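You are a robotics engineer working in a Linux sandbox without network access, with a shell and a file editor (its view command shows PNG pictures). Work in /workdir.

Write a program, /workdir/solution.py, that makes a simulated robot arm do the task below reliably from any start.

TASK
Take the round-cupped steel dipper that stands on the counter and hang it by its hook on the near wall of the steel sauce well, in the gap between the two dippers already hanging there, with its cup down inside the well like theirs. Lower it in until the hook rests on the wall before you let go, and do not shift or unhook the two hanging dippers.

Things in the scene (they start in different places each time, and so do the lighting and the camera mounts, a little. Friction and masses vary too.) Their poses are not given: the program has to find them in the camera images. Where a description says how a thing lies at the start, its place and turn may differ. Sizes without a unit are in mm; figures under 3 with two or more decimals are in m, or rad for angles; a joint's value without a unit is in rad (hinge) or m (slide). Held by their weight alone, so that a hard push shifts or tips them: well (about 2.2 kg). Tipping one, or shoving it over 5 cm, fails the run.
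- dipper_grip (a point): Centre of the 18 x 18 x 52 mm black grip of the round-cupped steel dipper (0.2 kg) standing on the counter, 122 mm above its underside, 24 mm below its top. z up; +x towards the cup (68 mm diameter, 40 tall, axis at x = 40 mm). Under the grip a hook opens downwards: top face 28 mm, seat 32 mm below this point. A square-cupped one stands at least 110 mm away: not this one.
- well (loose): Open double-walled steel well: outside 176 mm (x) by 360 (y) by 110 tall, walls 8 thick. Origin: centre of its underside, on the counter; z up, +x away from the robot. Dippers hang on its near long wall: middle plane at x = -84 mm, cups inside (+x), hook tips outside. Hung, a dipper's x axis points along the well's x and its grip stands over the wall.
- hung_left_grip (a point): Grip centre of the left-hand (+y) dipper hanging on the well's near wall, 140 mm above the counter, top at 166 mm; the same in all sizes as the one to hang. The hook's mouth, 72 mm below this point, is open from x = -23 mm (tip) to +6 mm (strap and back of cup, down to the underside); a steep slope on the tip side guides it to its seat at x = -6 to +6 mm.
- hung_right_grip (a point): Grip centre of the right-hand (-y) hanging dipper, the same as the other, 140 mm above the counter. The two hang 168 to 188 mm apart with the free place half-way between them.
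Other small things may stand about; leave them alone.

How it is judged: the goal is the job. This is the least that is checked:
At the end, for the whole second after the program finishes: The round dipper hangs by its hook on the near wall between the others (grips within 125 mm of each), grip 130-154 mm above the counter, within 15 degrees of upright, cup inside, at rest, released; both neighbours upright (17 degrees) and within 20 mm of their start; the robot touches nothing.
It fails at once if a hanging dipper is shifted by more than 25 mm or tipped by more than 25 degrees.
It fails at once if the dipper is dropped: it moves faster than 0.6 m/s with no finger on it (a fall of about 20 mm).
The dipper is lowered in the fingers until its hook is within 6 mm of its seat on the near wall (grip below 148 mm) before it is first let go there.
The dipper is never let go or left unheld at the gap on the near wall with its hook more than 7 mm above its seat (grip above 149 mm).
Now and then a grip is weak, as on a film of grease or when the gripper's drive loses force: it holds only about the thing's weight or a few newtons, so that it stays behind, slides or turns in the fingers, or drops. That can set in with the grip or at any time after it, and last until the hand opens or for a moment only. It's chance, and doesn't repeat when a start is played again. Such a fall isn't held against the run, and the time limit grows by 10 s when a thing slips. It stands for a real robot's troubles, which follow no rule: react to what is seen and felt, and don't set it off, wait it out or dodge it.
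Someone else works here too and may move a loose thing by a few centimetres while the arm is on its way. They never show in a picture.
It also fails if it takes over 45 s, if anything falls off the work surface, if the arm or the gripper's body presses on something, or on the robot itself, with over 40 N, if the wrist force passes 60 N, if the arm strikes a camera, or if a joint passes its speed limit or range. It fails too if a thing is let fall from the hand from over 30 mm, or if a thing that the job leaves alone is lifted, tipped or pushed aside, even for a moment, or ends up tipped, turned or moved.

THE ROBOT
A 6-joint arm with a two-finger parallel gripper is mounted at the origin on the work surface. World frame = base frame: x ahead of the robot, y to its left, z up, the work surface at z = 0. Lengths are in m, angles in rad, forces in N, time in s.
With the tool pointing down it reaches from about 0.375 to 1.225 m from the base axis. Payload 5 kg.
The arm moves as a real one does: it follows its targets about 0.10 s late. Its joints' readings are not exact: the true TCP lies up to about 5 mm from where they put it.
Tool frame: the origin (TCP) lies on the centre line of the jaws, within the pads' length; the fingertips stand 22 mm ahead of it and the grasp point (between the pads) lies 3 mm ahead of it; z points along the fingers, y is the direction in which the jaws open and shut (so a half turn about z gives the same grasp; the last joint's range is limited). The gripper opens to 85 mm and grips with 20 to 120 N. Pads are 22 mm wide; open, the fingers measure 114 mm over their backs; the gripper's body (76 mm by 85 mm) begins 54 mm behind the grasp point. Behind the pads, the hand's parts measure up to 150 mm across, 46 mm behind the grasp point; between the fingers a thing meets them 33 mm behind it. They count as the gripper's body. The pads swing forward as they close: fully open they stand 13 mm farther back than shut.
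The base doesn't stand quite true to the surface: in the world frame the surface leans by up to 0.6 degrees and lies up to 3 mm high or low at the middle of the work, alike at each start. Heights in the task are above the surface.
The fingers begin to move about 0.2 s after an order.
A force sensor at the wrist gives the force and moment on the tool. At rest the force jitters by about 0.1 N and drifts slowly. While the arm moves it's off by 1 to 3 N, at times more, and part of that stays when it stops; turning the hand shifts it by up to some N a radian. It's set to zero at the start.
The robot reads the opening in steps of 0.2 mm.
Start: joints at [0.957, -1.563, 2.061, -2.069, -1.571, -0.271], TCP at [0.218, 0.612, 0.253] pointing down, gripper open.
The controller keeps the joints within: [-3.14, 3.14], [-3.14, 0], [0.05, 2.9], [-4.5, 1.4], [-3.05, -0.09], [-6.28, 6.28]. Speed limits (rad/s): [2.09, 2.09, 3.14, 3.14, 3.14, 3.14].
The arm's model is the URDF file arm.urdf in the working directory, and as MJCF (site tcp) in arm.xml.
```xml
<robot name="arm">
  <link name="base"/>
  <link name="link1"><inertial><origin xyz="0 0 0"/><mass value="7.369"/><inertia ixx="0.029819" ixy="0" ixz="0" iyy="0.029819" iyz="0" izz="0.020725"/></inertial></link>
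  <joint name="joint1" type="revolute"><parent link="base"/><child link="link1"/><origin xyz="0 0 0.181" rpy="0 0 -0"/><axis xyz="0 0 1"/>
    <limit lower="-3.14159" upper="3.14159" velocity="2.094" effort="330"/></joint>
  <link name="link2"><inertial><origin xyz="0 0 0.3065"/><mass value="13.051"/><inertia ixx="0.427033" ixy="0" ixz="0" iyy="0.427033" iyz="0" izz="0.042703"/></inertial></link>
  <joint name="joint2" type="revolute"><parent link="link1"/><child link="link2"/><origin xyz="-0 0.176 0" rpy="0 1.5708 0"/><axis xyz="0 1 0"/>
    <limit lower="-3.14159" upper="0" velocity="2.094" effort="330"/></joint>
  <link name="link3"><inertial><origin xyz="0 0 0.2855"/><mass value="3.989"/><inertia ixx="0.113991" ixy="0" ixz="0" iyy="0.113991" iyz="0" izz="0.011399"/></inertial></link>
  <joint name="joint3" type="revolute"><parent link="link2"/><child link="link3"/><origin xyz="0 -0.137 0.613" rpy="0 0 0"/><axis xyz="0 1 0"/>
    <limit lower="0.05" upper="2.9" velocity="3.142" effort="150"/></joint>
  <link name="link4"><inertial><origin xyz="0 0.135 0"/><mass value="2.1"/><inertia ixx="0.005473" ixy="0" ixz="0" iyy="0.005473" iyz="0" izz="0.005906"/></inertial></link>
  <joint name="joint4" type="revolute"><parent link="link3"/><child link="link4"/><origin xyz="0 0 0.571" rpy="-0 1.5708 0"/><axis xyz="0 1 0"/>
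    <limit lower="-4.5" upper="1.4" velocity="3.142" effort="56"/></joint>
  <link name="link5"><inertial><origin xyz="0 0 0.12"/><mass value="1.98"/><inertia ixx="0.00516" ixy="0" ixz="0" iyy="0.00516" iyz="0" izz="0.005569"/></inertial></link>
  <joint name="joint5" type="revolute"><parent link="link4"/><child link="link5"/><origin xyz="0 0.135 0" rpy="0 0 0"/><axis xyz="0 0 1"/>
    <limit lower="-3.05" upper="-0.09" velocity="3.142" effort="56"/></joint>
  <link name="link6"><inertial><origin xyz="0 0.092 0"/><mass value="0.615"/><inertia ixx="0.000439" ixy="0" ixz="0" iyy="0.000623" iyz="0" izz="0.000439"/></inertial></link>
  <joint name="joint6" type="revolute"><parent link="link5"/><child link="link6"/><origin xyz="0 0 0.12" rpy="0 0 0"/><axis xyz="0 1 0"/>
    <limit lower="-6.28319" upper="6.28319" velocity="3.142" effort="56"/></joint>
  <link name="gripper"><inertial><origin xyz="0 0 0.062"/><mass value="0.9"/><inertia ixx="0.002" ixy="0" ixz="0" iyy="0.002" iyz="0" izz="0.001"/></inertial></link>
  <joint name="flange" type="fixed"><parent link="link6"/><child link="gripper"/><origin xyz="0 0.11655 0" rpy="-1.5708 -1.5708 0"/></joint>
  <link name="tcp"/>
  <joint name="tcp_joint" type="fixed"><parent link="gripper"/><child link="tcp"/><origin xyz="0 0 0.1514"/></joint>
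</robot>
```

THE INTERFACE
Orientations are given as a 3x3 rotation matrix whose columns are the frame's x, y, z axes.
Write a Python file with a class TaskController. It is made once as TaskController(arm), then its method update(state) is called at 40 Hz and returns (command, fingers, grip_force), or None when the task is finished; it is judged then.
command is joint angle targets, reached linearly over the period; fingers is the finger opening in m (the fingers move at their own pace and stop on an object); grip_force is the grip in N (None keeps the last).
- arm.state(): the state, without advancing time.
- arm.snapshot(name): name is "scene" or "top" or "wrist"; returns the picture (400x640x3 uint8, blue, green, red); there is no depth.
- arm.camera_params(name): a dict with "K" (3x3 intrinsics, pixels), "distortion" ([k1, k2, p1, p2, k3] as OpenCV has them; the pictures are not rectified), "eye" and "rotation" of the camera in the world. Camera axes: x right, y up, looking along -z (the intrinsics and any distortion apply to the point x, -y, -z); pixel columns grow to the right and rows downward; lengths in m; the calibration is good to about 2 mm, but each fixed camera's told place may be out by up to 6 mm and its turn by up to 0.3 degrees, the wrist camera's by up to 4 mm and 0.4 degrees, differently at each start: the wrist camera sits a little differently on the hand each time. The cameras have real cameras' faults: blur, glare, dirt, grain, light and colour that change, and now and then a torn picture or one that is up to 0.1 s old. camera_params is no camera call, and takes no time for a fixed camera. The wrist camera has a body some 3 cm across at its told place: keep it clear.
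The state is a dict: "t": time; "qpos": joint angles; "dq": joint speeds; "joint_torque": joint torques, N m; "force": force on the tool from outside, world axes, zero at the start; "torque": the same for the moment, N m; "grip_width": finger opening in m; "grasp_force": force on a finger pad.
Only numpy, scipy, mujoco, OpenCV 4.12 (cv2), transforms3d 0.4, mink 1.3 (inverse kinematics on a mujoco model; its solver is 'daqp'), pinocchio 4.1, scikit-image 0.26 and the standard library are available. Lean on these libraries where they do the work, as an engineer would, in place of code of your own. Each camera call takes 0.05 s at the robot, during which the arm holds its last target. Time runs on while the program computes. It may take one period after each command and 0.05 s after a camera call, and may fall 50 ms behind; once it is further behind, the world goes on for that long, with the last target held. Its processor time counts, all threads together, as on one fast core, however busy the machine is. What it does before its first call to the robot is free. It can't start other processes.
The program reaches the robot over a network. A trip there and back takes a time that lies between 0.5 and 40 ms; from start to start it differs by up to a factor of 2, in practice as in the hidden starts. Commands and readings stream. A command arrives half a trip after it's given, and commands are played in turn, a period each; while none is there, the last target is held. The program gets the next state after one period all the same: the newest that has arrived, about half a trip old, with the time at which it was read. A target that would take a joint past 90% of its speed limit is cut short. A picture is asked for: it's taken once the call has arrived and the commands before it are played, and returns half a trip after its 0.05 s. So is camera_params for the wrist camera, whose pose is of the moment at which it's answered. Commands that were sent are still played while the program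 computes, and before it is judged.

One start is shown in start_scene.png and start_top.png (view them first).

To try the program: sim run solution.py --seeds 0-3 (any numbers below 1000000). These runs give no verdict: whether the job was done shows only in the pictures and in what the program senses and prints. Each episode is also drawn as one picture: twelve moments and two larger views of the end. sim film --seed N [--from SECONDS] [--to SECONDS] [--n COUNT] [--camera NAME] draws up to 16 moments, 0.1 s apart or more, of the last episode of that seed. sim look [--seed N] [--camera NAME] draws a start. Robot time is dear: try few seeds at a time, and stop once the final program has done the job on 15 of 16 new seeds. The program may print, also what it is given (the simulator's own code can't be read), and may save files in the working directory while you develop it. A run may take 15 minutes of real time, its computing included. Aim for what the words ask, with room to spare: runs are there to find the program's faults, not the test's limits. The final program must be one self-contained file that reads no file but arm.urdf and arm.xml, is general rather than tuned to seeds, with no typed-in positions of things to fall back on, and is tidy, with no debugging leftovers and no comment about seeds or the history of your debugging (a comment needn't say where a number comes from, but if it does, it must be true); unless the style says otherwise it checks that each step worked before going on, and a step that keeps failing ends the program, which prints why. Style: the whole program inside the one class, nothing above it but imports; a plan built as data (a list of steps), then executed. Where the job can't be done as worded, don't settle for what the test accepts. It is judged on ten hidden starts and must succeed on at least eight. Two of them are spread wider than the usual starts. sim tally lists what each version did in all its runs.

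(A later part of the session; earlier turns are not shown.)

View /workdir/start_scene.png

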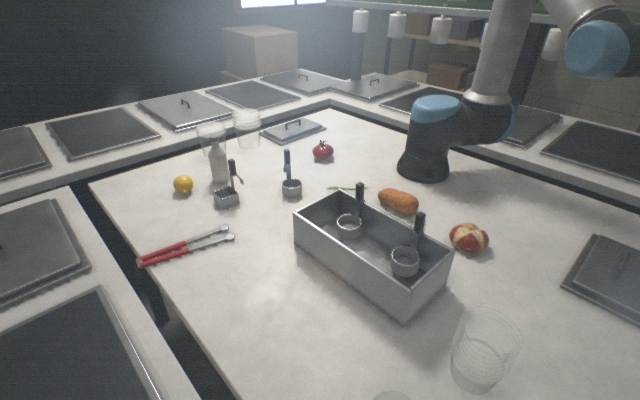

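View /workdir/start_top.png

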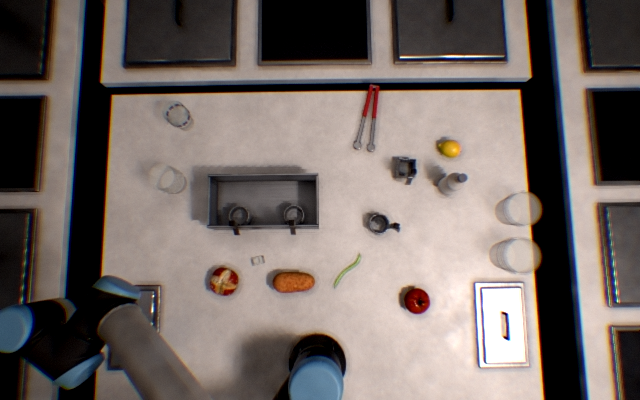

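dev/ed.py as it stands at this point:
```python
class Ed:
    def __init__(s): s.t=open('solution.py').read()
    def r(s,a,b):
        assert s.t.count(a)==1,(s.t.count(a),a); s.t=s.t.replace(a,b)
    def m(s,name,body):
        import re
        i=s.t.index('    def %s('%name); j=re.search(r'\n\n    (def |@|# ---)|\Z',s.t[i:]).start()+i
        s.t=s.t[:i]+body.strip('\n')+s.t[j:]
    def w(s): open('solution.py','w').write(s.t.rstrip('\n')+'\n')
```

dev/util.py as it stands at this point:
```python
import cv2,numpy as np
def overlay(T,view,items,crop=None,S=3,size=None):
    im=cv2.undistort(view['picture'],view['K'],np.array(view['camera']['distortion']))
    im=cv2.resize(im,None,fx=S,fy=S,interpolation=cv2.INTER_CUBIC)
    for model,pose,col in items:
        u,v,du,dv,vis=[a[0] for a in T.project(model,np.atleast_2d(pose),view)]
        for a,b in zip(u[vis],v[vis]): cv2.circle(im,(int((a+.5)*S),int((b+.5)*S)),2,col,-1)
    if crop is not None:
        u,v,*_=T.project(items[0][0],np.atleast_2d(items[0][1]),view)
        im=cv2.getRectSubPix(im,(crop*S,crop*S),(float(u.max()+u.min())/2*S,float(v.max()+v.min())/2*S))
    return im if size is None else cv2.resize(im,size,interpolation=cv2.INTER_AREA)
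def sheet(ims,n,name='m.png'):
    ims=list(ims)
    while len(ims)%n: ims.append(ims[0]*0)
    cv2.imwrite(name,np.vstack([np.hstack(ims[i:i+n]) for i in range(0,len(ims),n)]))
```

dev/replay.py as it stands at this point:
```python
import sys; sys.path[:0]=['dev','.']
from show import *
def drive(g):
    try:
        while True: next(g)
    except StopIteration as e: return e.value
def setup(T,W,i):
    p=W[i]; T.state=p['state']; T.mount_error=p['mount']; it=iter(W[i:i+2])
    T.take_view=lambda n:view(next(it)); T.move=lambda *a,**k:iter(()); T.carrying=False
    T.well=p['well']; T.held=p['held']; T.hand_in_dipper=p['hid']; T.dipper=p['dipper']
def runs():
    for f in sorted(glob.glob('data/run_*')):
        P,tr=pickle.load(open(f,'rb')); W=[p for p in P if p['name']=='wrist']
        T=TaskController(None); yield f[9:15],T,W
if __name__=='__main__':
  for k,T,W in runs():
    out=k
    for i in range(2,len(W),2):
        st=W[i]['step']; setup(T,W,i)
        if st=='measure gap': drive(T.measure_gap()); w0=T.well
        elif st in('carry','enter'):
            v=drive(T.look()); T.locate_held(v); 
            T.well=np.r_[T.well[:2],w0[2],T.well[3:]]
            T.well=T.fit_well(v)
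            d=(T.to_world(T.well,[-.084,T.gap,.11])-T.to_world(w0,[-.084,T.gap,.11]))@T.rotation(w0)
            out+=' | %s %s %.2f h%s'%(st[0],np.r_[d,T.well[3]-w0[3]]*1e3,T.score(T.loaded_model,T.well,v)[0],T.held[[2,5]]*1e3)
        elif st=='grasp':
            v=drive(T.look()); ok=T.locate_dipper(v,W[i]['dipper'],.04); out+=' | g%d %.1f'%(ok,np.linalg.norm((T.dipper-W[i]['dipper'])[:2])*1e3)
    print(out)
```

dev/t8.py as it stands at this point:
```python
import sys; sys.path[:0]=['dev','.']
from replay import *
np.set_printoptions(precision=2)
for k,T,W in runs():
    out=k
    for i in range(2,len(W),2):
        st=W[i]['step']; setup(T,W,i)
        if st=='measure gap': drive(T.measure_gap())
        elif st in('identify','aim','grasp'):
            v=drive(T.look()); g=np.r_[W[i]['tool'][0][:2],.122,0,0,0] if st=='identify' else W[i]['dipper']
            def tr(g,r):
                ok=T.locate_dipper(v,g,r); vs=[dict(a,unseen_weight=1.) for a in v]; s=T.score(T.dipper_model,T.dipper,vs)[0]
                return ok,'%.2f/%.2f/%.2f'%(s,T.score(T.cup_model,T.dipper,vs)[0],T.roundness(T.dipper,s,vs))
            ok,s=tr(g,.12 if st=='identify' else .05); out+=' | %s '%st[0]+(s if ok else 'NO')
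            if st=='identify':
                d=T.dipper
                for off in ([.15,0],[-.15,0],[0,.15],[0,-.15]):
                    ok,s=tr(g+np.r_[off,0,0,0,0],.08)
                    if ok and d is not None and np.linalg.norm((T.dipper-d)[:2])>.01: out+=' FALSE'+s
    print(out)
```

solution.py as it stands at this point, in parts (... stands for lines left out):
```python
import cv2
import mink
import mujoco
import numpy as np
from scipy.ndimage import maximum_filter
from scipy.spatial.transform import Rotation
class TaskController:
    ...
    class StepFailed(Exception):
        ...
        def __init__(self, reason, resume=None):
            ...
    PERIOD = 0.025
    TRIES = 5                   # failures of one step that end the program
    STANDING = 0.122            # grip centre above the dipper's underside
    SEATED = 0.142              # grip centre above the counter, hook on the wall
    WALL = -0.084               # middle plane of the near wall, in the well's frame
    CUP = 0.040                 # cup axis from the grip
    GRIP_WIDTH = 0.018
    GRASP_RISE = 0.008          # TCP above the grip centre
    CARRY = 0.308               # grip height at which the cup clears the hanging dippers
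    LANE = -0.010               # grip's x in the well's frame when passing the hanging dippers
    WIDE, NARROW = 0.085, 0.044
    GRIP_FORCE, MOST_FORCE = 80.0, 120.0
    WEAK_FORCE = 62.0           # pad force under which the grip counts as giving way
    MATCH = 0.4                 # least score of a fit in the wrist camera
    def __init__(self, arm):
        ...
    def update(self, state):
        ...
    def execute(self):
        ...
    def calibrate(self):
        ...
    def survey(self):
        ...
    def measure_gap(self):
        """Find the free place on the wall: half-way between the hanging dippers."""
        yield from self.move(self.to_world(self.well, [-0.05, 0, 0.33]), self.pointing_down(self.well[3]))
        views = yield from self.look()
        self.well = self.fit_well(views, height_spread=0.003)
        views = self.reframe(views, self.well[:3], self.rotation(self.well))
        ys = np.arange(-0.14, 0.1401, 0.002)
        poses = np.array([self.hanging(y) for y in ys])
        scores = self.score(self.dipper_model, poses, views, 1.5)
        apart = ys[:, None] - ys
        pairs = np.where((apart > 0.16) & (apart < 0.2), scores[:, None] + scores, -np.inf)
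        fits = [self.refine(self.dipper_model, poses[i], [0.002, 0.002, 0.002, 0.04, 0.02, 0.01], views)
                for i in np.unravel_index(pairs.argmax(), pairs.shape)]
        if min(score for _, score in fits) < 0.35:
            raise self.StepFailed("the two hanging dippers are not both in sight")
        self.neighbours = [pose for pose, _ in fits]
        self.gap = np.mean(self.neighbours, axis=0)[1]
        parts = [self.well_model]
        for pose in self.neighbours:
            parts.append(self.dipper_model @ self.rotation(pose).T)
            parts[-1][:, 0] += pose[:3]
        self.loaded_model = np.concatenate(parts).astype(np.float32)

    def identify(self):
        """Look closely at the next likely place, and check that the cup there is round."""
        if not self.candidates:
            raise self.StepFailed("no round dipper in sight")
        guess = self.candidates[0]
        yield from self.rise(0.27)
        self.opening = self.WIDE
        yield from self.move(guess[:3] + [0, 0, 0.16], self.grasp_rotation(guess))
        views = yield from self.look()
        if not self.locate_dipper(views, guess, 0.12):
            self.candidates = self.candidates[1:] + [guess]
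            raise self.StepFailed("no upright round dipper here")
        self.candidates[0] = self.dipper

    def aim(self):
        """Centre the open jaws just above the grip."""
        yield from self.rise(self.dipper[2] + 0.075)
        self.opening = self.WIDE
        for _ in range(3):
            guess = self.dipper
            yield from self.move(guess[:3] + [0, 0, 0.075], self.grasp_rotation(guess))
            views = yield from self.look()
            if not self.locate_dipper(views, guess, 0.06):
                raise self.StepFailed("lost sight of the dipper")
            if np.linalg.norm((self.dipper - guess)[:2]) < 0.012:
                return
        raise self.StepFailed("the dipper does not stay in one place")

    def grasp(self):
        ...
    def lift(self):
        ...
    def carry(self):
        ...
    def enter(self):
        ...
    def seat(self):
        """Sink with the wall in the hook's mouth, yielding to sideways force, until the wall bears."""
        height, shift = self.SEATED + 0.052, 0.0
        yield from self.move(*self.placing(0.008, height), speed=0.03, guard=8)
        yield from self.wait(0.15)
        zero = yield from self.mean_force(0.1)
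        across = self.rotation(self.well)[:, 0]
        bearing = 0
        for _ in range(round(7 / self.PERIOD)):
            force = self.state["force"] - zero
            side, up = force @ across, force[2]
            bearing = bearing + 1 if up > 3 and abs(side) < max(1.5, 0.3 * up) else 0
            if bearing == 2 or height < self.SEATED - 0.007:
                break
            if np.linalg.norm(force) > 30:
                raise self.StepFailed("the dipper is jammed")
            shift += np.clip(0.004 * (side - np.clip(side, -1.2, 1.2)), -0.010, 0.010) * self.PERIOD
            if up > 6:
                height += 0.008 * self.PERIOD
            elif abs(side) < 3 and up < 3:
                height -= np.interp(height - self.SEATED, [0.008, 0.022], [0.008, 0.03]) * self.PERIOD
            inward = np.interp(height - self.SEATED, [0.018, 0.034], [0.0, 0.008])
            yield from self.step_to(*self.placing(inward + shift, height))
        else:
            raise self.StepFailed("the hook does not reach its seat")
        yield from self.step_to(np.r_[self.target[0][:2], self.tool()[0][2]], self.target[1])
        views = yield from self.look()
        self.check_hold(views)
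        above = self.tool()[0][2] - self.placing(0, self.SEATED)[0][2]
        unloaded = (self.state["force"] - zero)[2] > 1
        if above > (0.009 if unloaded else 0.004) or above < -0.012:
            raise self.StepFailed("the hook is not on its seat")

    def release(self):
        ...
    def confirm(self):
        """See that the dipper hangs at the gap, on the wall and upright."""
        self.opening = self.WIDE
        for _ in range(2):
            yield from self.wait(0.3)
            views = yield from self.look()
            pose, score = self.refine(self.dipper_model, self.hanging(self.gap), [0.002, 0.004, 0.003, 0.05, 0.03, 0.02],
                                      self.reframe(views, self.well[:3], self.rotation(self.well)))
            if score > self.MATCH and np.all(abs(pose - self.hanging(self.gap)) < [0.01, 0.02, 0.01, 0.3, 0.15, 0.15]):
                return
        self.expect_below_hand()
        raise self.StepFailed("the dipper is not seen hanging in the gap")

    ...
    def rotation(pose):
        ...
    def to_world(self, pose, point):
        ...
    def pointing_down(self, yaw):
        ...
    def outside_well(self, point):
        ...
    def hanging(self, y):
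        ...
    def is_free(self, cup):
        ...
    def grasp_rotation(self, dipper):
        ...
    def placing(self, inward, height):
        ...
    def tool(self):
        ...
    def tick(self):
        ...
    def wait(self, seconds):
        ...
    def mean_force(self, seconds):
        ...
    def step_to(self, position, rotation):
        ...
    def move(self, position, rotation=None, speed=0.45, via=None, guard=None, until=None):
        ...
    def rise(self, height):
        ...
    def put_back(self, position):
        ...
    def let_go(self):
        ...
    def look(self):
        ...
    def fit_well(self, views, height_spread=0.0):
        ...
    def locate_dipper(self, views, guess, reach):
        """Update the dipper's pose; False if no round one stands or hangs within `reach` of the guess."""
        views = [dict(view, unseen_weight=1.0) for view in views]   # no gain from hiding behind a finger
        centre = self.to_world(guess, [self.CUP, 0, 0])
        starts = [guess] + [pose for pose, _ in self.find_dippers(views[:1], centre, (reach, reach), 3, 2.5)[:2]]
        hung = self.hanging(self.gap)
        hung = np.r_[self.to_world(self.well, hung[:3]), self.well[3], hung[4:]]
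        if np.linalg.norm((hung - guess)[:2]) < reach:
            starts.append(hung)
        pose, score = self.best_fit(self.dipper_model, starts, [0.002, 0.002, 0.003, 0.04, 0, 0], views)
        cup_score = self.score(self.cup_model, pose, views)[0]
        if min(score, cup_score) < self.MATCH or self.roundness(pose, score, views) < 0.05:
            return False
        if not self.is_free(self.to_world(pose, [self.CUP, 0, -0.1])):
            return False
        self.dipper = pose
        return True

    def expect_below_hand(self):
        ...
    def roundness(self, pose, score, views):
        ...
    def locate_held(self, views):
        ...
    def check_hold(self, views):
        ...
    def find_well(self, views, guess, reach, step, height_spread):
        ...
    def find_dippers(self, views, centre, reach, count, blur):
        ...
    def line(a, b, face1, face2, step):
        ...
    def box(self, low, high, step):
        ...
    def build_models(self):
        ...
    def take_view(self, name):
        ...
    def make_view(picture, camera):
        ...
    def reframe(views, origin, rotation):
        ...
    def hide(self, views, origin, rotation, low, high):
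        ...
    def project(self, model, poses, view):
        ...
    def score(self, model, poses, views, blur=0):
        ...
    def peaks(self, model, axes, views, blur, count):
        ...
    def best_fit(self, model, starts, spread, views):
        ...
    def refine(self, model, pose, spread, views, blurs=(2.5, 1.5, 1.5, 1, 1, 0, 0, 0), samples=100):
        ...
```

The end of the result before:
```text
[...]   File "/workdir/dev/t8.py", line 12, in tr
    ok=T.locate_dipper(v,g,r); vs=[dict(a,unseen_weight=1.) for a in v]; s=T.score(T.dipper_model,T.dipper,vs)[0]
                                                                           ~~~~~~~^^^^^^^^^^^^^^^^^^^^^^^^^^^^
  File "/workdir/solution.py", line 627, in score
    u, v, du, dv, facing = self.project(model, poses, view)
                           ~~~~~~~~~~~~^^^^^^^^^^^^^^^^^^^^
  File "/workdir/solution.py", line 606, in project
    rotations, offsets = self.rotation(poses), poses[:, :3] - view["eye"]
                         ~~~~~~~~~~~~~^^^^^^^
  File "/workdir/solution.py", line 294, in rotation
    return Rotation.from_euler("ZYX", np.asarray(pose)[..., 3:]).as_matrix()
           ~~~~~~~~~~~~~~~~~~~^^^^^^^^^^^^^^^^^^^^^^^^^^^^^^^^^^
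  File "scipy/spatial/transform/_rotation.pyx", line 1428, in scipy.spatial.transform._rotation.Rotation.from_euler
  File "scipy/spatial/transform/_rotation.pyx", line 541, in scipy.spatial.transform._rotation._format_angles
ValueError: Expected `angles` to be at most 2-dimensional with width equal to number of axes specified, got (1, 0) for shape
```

```bash
cd /workdir; cat > dev/e7.py <<'E'
from ed import Ed
e=Ed()
e.r('''        unloaded = (self.state["force"] - zero)[2] > 1
        if above > (0.009 if unloaded else 0.004) or above < -0.012:
''','''        felt = bearing == 2 or (self.state["force"] - zero)[2] > 1.2
        if not felt or not -0.012 < above < 0.008:
''')
e.r("height < self.SEATED - 0.007","height < self.SEATED - 0.010")
e.r('''        views = [dict(view, unseen_weight=1.0) for view in views]   # no gain from hiding behind a finger
''','''        strict = [dict(view, unseen_weight=1.0) for view in views]  # no gain from hiding behind a finger
''')
e.r("self.find_dippers(views[:1], centre","self.find_dippers(strict[:1], centre")
e.r("[0.002, 0.002, 0.003, 0.04, 0, 0], views)","[0.002, 0.002, 0.003, 0.04, 0, 0], strict)")
e.r("self.roundness(pose, score, views) < 0.05","self.roundness(pose, score, strict) < 0.05")
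e.r('''            pose, score = self.refine(self.dipper_model, self.hanging(self.gap), [0.002, 0.004, 0.003, 0.05, 0.03, 0.02],
                                      self.reframe(views, self.well[:3], self.rotation(self.well)))
            if score > self.MATCH and np.all(abs(pose - self.hanging(self.gap)) < [0.01, 0.02, 0.01, 0.3, 0.15, 0.15]):
''','''            views = self.reframe(views, self.well[:3], self.rotation(self.well))
            pose, score = self.refine(self.dipper_model, wanted, [0.002, 0.004, 0.003, 0.05, 0.03, 0.02], views)
            if score > self.MATCH and np.all(abs(pose - wanted) < [0.01, 0.02, 0.012, 0.3, 0.15, 0.15]):
''')
e.r('''        self.opening = self.WIDE
        for _ in range(2):''','''        self.opening, wanted = self.WIDE, self.hanging(self.gap)
        for _ in range(2):''')
e.w()
E
PYTHONPATH=dev python3 dev/e7.py; sed -i "s/ok=T.locate_dipper(v,g,r); vs/ok=T.locate_dipper(v,g,r)\n                if not ok: return 0,''\n                vs/; s/T.score(T.cup_model,T.dipper,vs)/T.score(T.cup_model,T.dipper,v)/" dev/t8.py; OMP_NUM_THREADS=1 python3 dev/t8.py;  sed -n 290,520p solution.py
```

```text
0.3558 | i 0.85/0.87/0.39 | a 0.83/0.86/0.38 | g 0.63/0.57/0.21
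0.3666 | i 0.74/0.70/0.26 | a 0.73/0.68/0.24 | g 0.65/0.65/0.20
0.3672 | i 0.81/0.77/0.29 | a 0.75/0.65/0.24 | g 0.60/0.54/0.19 | i 0.70/0.75/0.24 | a 0.69/0.78/0.26 | g 0.59/0.54/0.14 | a 0.68/0.69/0.24 | g 0.63/0.61/0.15
0.3688 | i NO | i 0.77/0.76/0.32 | a 0.83/0.90/0.35 | a 0.84/0.88/0.33 | g 0.76/0.87/0.31
0.3708 | i 0.83/0.84/0.31 | a 0.79/0.82/0.31 | a 0.85/0.88/0.32 | g 0.64/0.78/0.24
0.3710 | i NO | i 0.80/0.72/0.36 | a 0.85/0.80/0.38 | g 0.76/0.80/0.33
0.3715 | i 0.80/0.77/0.32 FALSE0.69/0.91/0.28 | a 0.78/0.72/0.27 | g 0.68/0.54/0.18
0.3747 | i 0.83/0.82/0.43 | a 0.74/0.61/0.25 | g 0.65/0.53/0.20 | a 0.70/0.58/0.23 | g 0.66/0.52/0.20
0.3793 | i 0.95/0.95/0.40 | a 0.92/1.01/0.45 | g 0.72/0.85/0.34 | i 0.94/1.00/0.43 | a 0.88/0.97/0.38 | g 0.70/0.87/0.33
0.3822 | i 0.90/0.86/0.35 | a 0.90/0.92/0.37 | g 0.79/0.85/0.31
0.3856 | i 0.90/0.95/0.36 | a 0.86/0.98/0.36 | a 0.86/0.97/0.39 | g 0.77/0.89/0.30 | a 0.86/0.95/0.37 | g 0.77/0.89/0.29
0.3876 | i 0.82/0.80/0.28 | a 0.76/0.73/0.22 | g 0.67/0.74/0.25
0.3976 | i 0.81/0.93/0.37 | a 0.77/0.86/0.34 | g 0.61/0.85/0.25
    # ------------------------------------------------------------------ geometry

    @staticmethod
    def rotation(pose):
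        return Rotation.from_euler("ZYX", np.asarray(pose)[..., 3:]).as_matrix()

    def to_world(self, pose, point):
        return pose[:3] + self.rotation(pose) @ point

    def pointing_down(self, yaw):
        return self.rotation([0, 0, 0, yaw, 0, np.pi])

    def outside_well(self, point):
        """Distance outside the middle of the well's walls, seen from above; negative inside."""
        local = (point - self.well[:3]) @ self.rotation(self.well)
        return max(abs(local[0]) - 0.084, abs(local[1]) - 0.176)

    def hanging(self, y):
        """Pose in the well's frame of a dipper left to hang: it leans in until its cup meets the wall."""
        return np.array([self.WALL + 0.004, y, 0.14, 0, 0.065, 0])

    def is_free(self, cup):
        """Whether a cup at this place cannot be one of the two that hang in the well."""
        if not self.neighbours:
            return self.outside_well(cup) > 0.02
        taken = [self.to_world(self.well, self.to_world(pose, [self.CUP, 0, -0.1])) for pose in self.neighbours]
        return all(np.linalg.norm((cup - other)[:2]) > 0.045 for other in taken)

    def grasp_rotation(self, dipper):
        """Of the two grasps with the jaws along the dipper's x, the one nearer the hand's present turn."""
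        options = [self.pointing_down(dipper[3] + turn) for turn in (np.pi / 2, -np.pi / 2)]
        return max(options, key=lambda option: option[:, 0] @ self.target[1][:, 0])

    def placing(self, inward, height):
        """Tool pose that puts the held dipper upright at the gap, its grip `inward` of the wall."""
        frame = self.rotation(self.well) @ self.rotation(self.held).T
        grip = self.to_world(self.well, [self.WALL + inward, self.gap, height])
        return grip - frame @ self.held[:3], frame @ self.hand_in_dipper

    # ------------------------------------------------------------------ motion

    def tool(self):
        """Position and rotation of the TCP, as the joints read."""
        self.robot.update(np.array(self.state["qpos"]))
        pose = self.robot.get_transform_frame_to_world("tcp", "site")
        return pose.translation().copy(), pose.rotation().as_matrix()

    def tick(self):
        """One period, watching the grip while the dipper is carried."""
        yield self.joints, self.opening, self.grip_force
        if not self.carrying:
            return
        if self.state["grip_width"] < self.GRIP_WIDTH - 0.007:
            self.expect_below_hand()
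            yield from self.let_go()
            raise self.StepFailed("the dipper fell from the fingers", "identify")
        if self.state["grasp_force"] < self.WEAK_FORCE:
            self.weak, self.grip_force = True, self.MOST_FORCE

    def wait(self, seconds):
        for _ in range(round(seconds / self.PERIOD)):
            yield from self.tick()

    def mean_force(self, seconds):
        readings = []
        for _ in range(round(seconds / self.PERIOD)):
            yield from self.tick()
            readings.append(self.state["force"])
        return np.mean(readings, axis=0)

    def step_to(self, position, rotation):
        self.robot.update(self.joints)
        self.tcp_task.set_target(mink.SE3.from_rotation_and_translation(mink.SO3.from_matrix(rotation), position))
        for _ in range(2):
            velocity = mink.solve_ik(self.robot, [self.tcp_task], self.PERIOD, "daqp", 1e-6, limits=self.limits)
            self.robot.integrate_inplace(velocity, self.PERIOD)
        self.joints, self.target = self.robot.q, (position, rotation)
        yield from self.tick()

    def move(self, position, rotation=None, speed=0.45, via=None, guard=None, until=None):
        """Minimum-jerk move, straight or curving towards `via`.

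        It fails on a change of force over `guard`, and ends early once `until()` holds.
        """
        start, start_rotation = self.target
        rotation = start_rotation if rotation is None else rotation
        via = (start + position) / 2 if via is None else via
        turn = Rotation.from_matrix(rotation @ start_rotation.T).as_rotvec()
        distance, angle = np.linalg.norm(position - start), np.linalg.norm(turn)
        duration = max(1.875 * distance / speed, 1.875 * angle / 1.6, np.sqrt(5.8 * distance / 2.0), 0.2)
        zero = np.array(self.state["force"])
        for u in np.linspace(0, 1, int(duration / self.PERIOD) + 2)[1:]:
            s = u ** 3 * (10 - 15 * u + 6 * u * u)
            yield from self.step_to((1 - s) ** 2 * start + 2 * s * (1 - s) * via + s ** 2 * position,
                                    Rotation.from_rotvec(s * turn).as_matrix() @ start_rotation)
            if guard and np.linalg.norm(self.state["force"] - zero) > guard:
                yield from self.step_to(*self.tool())
                raise self.StepFailed("touched something on the way")
            if until and until():
                return

    def rise(self, height):
        if self.target[0][2] < height - 0.002:
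            yield from self.move(np.r_[self.target[0][:2], height], speed=0.35)

    def put_back(self, position):
        """Lower the dipper to where it was picked up, slowly over as far as it can have slid, and let go."""
        if self.target[0][2] > position[2] + 0.045:
            yield from self.move(position + [0, 0, 0.04], speed=0.3)
            yield from self.wait(0.15)
        zero = self.state["force"][2]
        while self.tool()[0][2] > position[2] and self.state["force"][2] - zero < 5:
            yield from self.step_to(self.target[0] - [0, 0, 0.025 * self.PERIOD], self.target[1])
        yield from self.step_to(*self.tool())
        yield from self.let_go()

    def let_go(self):
        self.carrying = self.weak = False
        self.opening, self.grip_force = self.NARROW, self.GRIP_FORCE
        yield from self.wait(0.6)

    # ------------------------------------------------------------------ finding things

    def look(self):
        """Let the arm settle and take two wrist views, with what the hand hides masked out."""
        yield from self.wait(0.3)
        views = [self.take_view("wrist") for _ in range(2)]
        half = self.state["grip_width"] / 2
        tip = 0.023 - 0.013 * (2 * half / self.WIDE) ** 2
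        for side in (-1, 1):
            self.hide(views, *self.tool(), [-0.012, side * (half - 0.001), -0.04], [0.012, side * (half + 0.012), tip])
            self.hide(views, *self.tool(), [-0.02, side * 0.01, -0.07], [0.02, side * (half + 0.03), tip - 0.042])
        return views

    def fit_well(self, views, height_spread=0.0):
        """The well's pose, within a few cm of the last; the hanging dippers, once measured, pin its y."""
        model = self.loaded_model
        wider, _ = self.find_well(views[:1], self.well, (0.064, 0.064, 0.24), 0.008, height_spread)
        line = wider + np.outer(np.arange(-0.1, 0.1, 0.002), np.r_[self.rotation(wider)[:, 1], 0, 0, 0])
        starts = [self.well, wider, line[self.score(model, line, views, 2.5).argmax()]]
        pose, score = self.best_fit(model, starts, [0.003, 0.003, height_spread, 0.01, 0, 0], views)
        if score < 0.3:
            raise self.StepFailed("the well is not in sight")
        return pose

    def locate_dipper(self, views, guess, reach):
        """Update the dipper's pose; False if no round one stands or hangs within `reach` of the guess."""
        strict = [dict(view, unseen_weight=1.0) for view in views]  # no gain from hiding behind a finger
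        centre = self.to_world(guess, [self.CUP, 0, 0])
        starts = [guess] + [pose for pose, _ in self.find_dippers(strict[:1], centre, (reach, reach), 3, 2.5)[:2]]
        hung = self.hanging(self.gap)
        hung = np.r_[self.to_world(self.well, hung[:3]), self.well[3], hung[4:]]
        if np.linalg.norm((hung - guess)[:2]) < reach:
            starts.append(hung)
        pose, score = self.best_fit(self.dipper_model, starts, [0.002, 0.002, 0.003, 0.04, 0, 0], strict)
        cup_score = self.score(self.cup_model, pose, views)[0]
        if min(score, cup_score) < self.MATCH or self.roundness(pose, score, strict) < 0.05:
            return False
        if not self.is_free(self.to_world(pose, [self.CUP, 0, -0.1])):
            return False
        self.dipper = pose
        return True

    def expect_below_hand(self):
        """Make the spot under the hand the place to search for a dipper that has left it."""
        position, rotation = self.tool()
        jaws = rotation @ self.hand_in_dipper[0]
        self.candidates = [np.r_[position[:2], self.well[2] + self.STANDING, np.arctan2(jaws[1], jaws[0]), 0, 0]]

    def roundness(self, pose, score, views):
        """By how much the round dipper's fit at this pose beats the square one's."""
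        return score - self.refine(self.square_model, pose, [0.003, 0.003, 0.002, 0.1, 0, 0], views)[1]

    def locate_held(self, views):
        """Update how the dipper has slid and turned between the pads; False if its cup is not there."""
        position, rotation = self.tool()
        frame = rotation @ self.hand_in_dipper.T
        local = self.reframe(views, position, frame)
        axes = [0, self.held[1], np.arange(-0.05, 0.005, 0.003), 0, 0, np.arange(-0.4, 0.41, 0.025)]
        starts = [self.held, *self.peaks(self.cup_model, axes, local[:1], 2.5, 1)]
        pose, score = self.best_fit(self.dipper_model, starts, [0.001, 0.002, 0.003, 0, 0, 0.02], local)
        if score < 0.35:
            return False
        self.held = pose * [0, 1, 1, 0, 0, 1]
        self.hide(views, position + frame @ pose[:3], frame @ self.rotation(pose),
                  [0.004, -0.034, -0.122], [0.076, 0.034, -0.08])
        return True

    def check_hold(self, views):
        if not self.locate_held(views):
            raise self.StepFailed("the dipper is not seen in the fingers")

    def find_well(self, views, guess, reach, step, height_spread):
        """Best fit of the bare well within `reach` (x, y, yaw) of the guess, as (pose, score)."""
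        xs, ys, yaws = (centre + np.arange(-r, r + 1e-6, s) for centre, r, s
                        in zip(np.array(guess)[[0, 1, 3]], reach, (step, step, 5 * step)))
        starts = self.peaks(self.well_model[::4], [xs, ys, guess[2], yaws, 0, 0], views, 3, 3)
        return self.best_fit(self.well_model, starts, [0.005, 0.005, height_spread, 0.03, 0, 0], views)

    def find_dippers(self, views, centre, reach, count, blur):
        """Upright dippers with their cups within `reach` (x, y) of a centre, best first, as (pose, score)."""
        xs, ys = (c + np.arange(-r, r + 1e-6, 0.004) for c, r in zip(centre, reach))
        cups = self.peaks(self.rim_model, [xs - self.CUP, ys, centre[2], 0, 0, 0], views[:1], blur, 10 * count)
        yaws = np.linspace(-np.pi, np.pi, 90, endpoint=False)
        turns = np.outer(yaws, np.eye(6)[3])
        turns[:, :2] = self.CUP * np.c_[1 - np.cos(yaws), -np.sin(yaws)]
        starts = []
        for cup in cups:
            if self.is_free(cup[:3] + [self.CUP, 0, 0]):
                scores = self.score(self.dipper_model, cup + turns, views, blur)
                best = np.flatnonzero(scores == maximum_filter(scores, 5, mode="wrap"))
                starts += [(cup + turns[i], scores[i]) for i in best]
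        starts.sort(key=lambda f: -f[1])
        fits = [self.refine(self.dipper_model, start, [0.003, 0.003, 0.002, 0.06, 0, 0], views, (blur, 1, 1, 0, 0, 0))
                for start, _ in starts[:2 * count]]
        distinct = []
        for pose, score in sorted(fits, key=lambda f: -f[1]):
            if all(np.linalg.norm((pose - other)[:2]) > 0.06 for other, _ in distinct):
                distinct.append((pose, score))
        return distinct

    # ------------------------------------------------------------------ edge models

    @staticmethod
    def line(a, b, face1, face2, step):
        """Samples of a straight edge: point, the piece of edge it stands for, normals of the two faces."""
        a, b = np.array(a, float), np.array(b, float)
        n = max(2, round(np.linalg.norm(b - a) / step))
        return [[a + (b - a) * (i + 0.5) / n, (b - a) / n, face1, face2] for i in range(n)]

    def box(self, low, high, step):
```

```bash
cd /workdir; cat > dev/e8.py <<'E'
from ed import Ed
e=Ed()
e.r('''        yield from self.move(above_seat + [0, 0, 0.055], rotation)
        yield from self.wait(0.3)
        yield from self.move(above_seat + [0, 0, rise], speed=0.06, guard=7)
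        views = yield from self.look()
        if not self.locate_dipper(views, aimed, 0.04) or np.linalg.norm((self.dipper - aimed)[:2]) > 0.006:
            raise self.StepFailed("the dipper is no longer between the jaws")
''','''        for height, speed in ((0.055, 0.2), (rise, 0.06)):
            yield from self.move(above_seat + [0, 0, height], rotation, speed=speed, guard=7)
            views = yield from self.look()
            if not self.locate_dipper(views, aimed, 0.04) or np.linalg.norm((self.dipper - aimed)[:2]) > 0.006:
                raise self.StepFailed("the dipper is no longer where the jaws were aimed")
''')
e.r('''        yield from self.wait(0.7)
''','''        yield from self.wait(0.8)
''')
e.r("    def release(self):\n",'    def release(self):\n        """Open the jaws and back straight up."""\n')
e.w()
E
PYTHONPATH=dev python3 dev/e8.py; awk 'length>120' solution.py; grep -n print solution.py; sim run solution.py --seeds 100-103
```

```text
98:                print(f"{self.state['t']:.1f} s: {name} failed: {failure}")
100:                    print(f"Giving up: {name} keeps failing.")
103:        print(f"{self.state['t']:.1f} s: the dipper hangs in the gap.")
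seed 100: ran (24.18 s, 1.7 s of it while the program computed)
  peaks (forces smoothed over 0.04 s; joint_speed as a share of its limit): {'wrist_N': 6.81, 'joint_speed': 0.44}
  printed:
    22.8 s: the dipper hangs in the gap.
seed 101: ran (24.07 s, 1.83 s of it while the program computed)
  peaks (forces smoothed over 0.04 s; joint_speed as a share of its limit): {'wrist_N': 6.9, 'joint_speed': 0.65}
  printed:
    22.7 s: the dipper hangs in the gap.
seed 102: ran (27.39 s, 2.24 s of it while the program computed)
  peaks (forces smoothed over 0.04 s; joint_speed as a share of its limit): {'wrist_N': 6.91, 'joint_speed': 0.71}; upsets: ['dipper was moved 26 mm at 6.8 s']
  printed:
    7.4 s: aim failed: lost sight of the dipper
    26.0 s: the dipper hangs in the gap.
seed 103: ran (26.95 s, 1.97 s of it while the program computed)
  peaks (forces smoothed over 0.04 s; joint_speed as a share of its limit): {'wrist_N': 5.71, 'joint_speed': 0.67}; upsets: ['dipper was moved 18 mm at 6.8 s']
  printed:
    25.5 s: the dipper hangs in the gap.
seed 100 drawn, picture: /workdir/pics/film_34_100.png
seed 101 drawn, picture: /workdir/pics/film_34_101.png
seed 102 drawn, picture: /workdir/pics/film_34_102.png
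seed 103 drawn, picture: /workdir/pics/film_34_103.png
4 run
```

```bash
cd /workdir; cat > dev/ends.py <<'E'
import sys,glob,cv2,numpy as np
sys.path.insert(0,'dev'); from util import sheet
ims=[]
for s in sys.argv[1:]:
    f=max(glob.glob(f'pics/film_*_{s}.png'),key=lambda f:int(f.split('_')[1])); im=cv2.imread(f)
    a=np.hstack([cv2.resize(im[675:,:600],(480,360)),cv2.resize(np.vstack([im[:225,:300],im[450:675,900:]]),(240,360)),cv2.resize(im[675:,600:],(240,180)).repeat(1,0)[np.r_[0:180,[0]*180]]])
    cv2.putText(a,s,(200,30),0,1,(0,0,255),2); ims.append(a)
sheet(ims,2)
E
python3 dev/ends.py 100 101 102 103; sim film --seed 102 --from 5.6 --to 9.5 --n 12 --camera wrist
```

View /workdir/m.png

```text
picture: /workdir/pics/part_0_102.png
```

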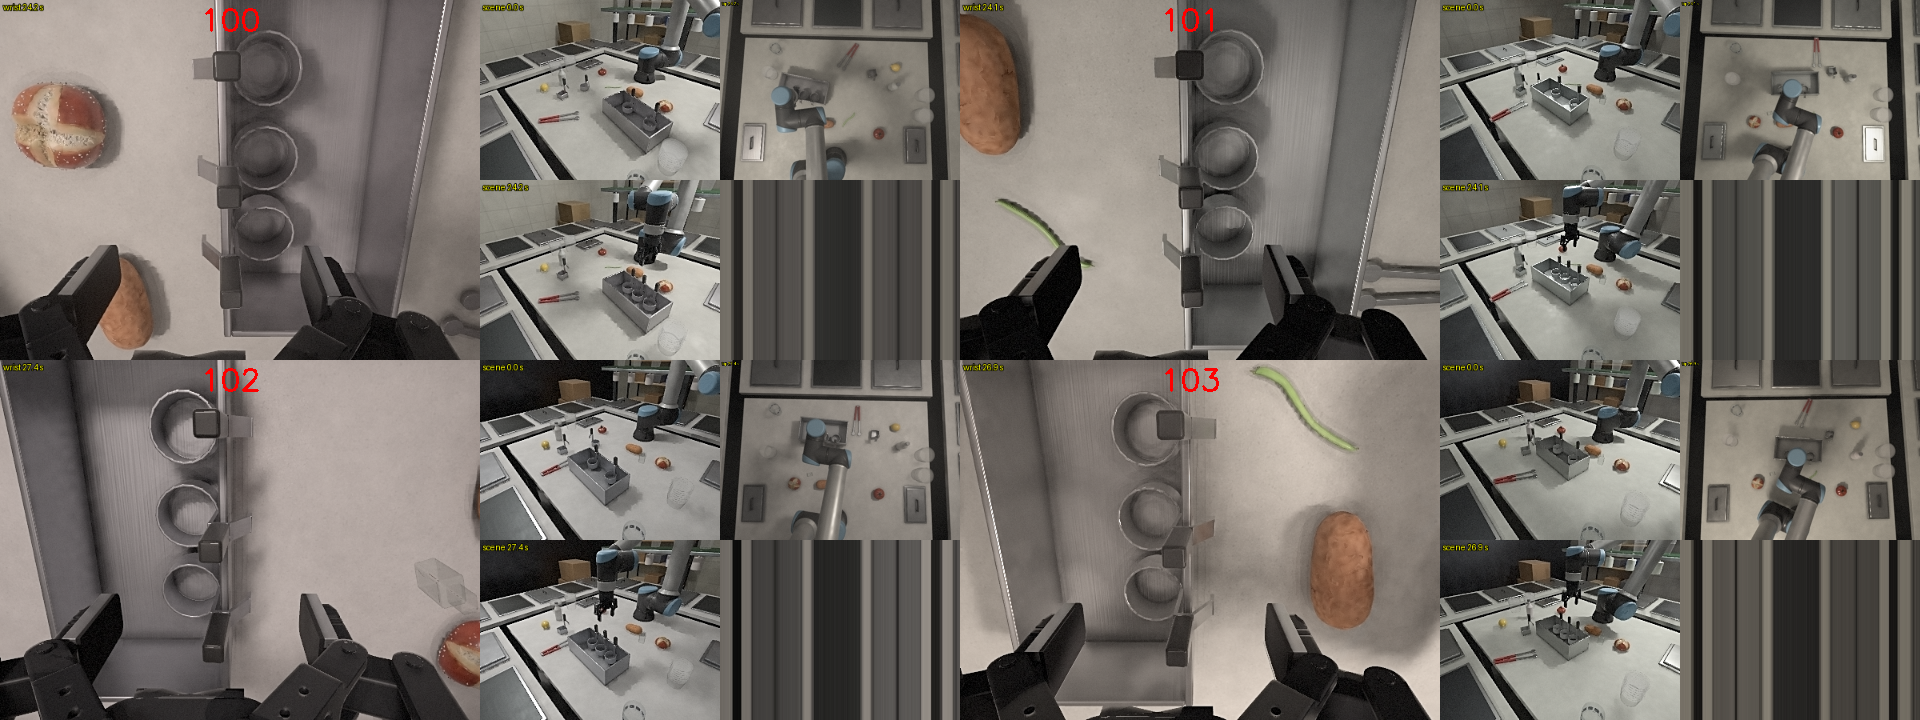

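View /workdir/pics/part_0_102.png

```bash
cd /workdir; cat > dev/t9.py <<'E'
import sys; sys.path[:0]=['dev','.']
from replay import *
rng=np.random.default_rng(1); n=bad=0
for k,T,W in runs():
    out=k
    for i in range(2,len(W),2):
        st=W[i]['step']; setup(T,W,i)
        if st=='measure gap': drive(T.measure_gap())
        elif st in('identify','aim'):
            v=drive(T.look()); r=.12 if st=='identify' else .06
            g=np.r_[W[i]['tool'][0][:2],.122,0,0,0] if st=='identify' else W[i]['dipper']
            if not T.locate_dipper(v,g,r): continue
            d=T.dipper
            for j in range(5):
                g=d+np.r_[rng.uniform(-.03,.03,2),0,rng.uniform(-.2,.2),0,0]
                ok=T.locate_dipper(v,g,r); e=np.linalg.norm((T.dipper-d)[:2]); n+=1
                if not ok or e>.004: bad+=1; out+=' %s:%s %.0f'%(st,ok,e*1e3)
    print(out)
print(bad,n)
E
OMP_NUM_THREADS=1 python3 dev/t9.py
```

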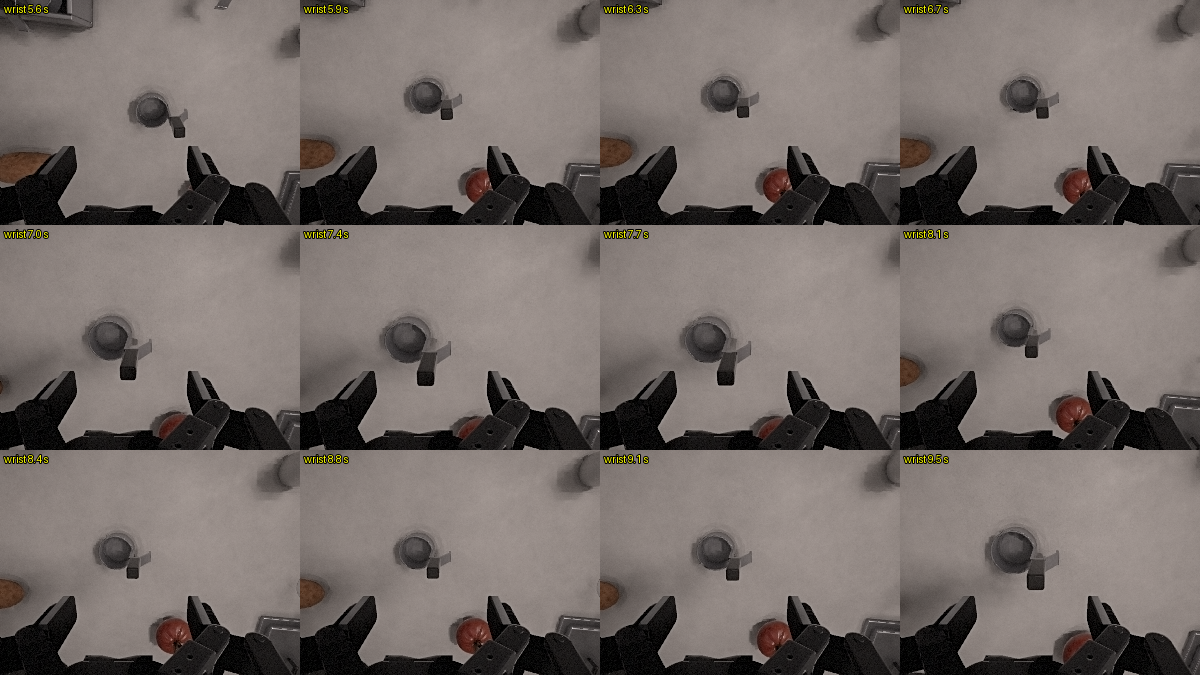

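```text
0.3558
0.3666
0.3672
0.3688
0.3708
0.3710
0.3715
0.3747
0.3793
0.3822
0.3856
0.3876
0.3976
0 180
```

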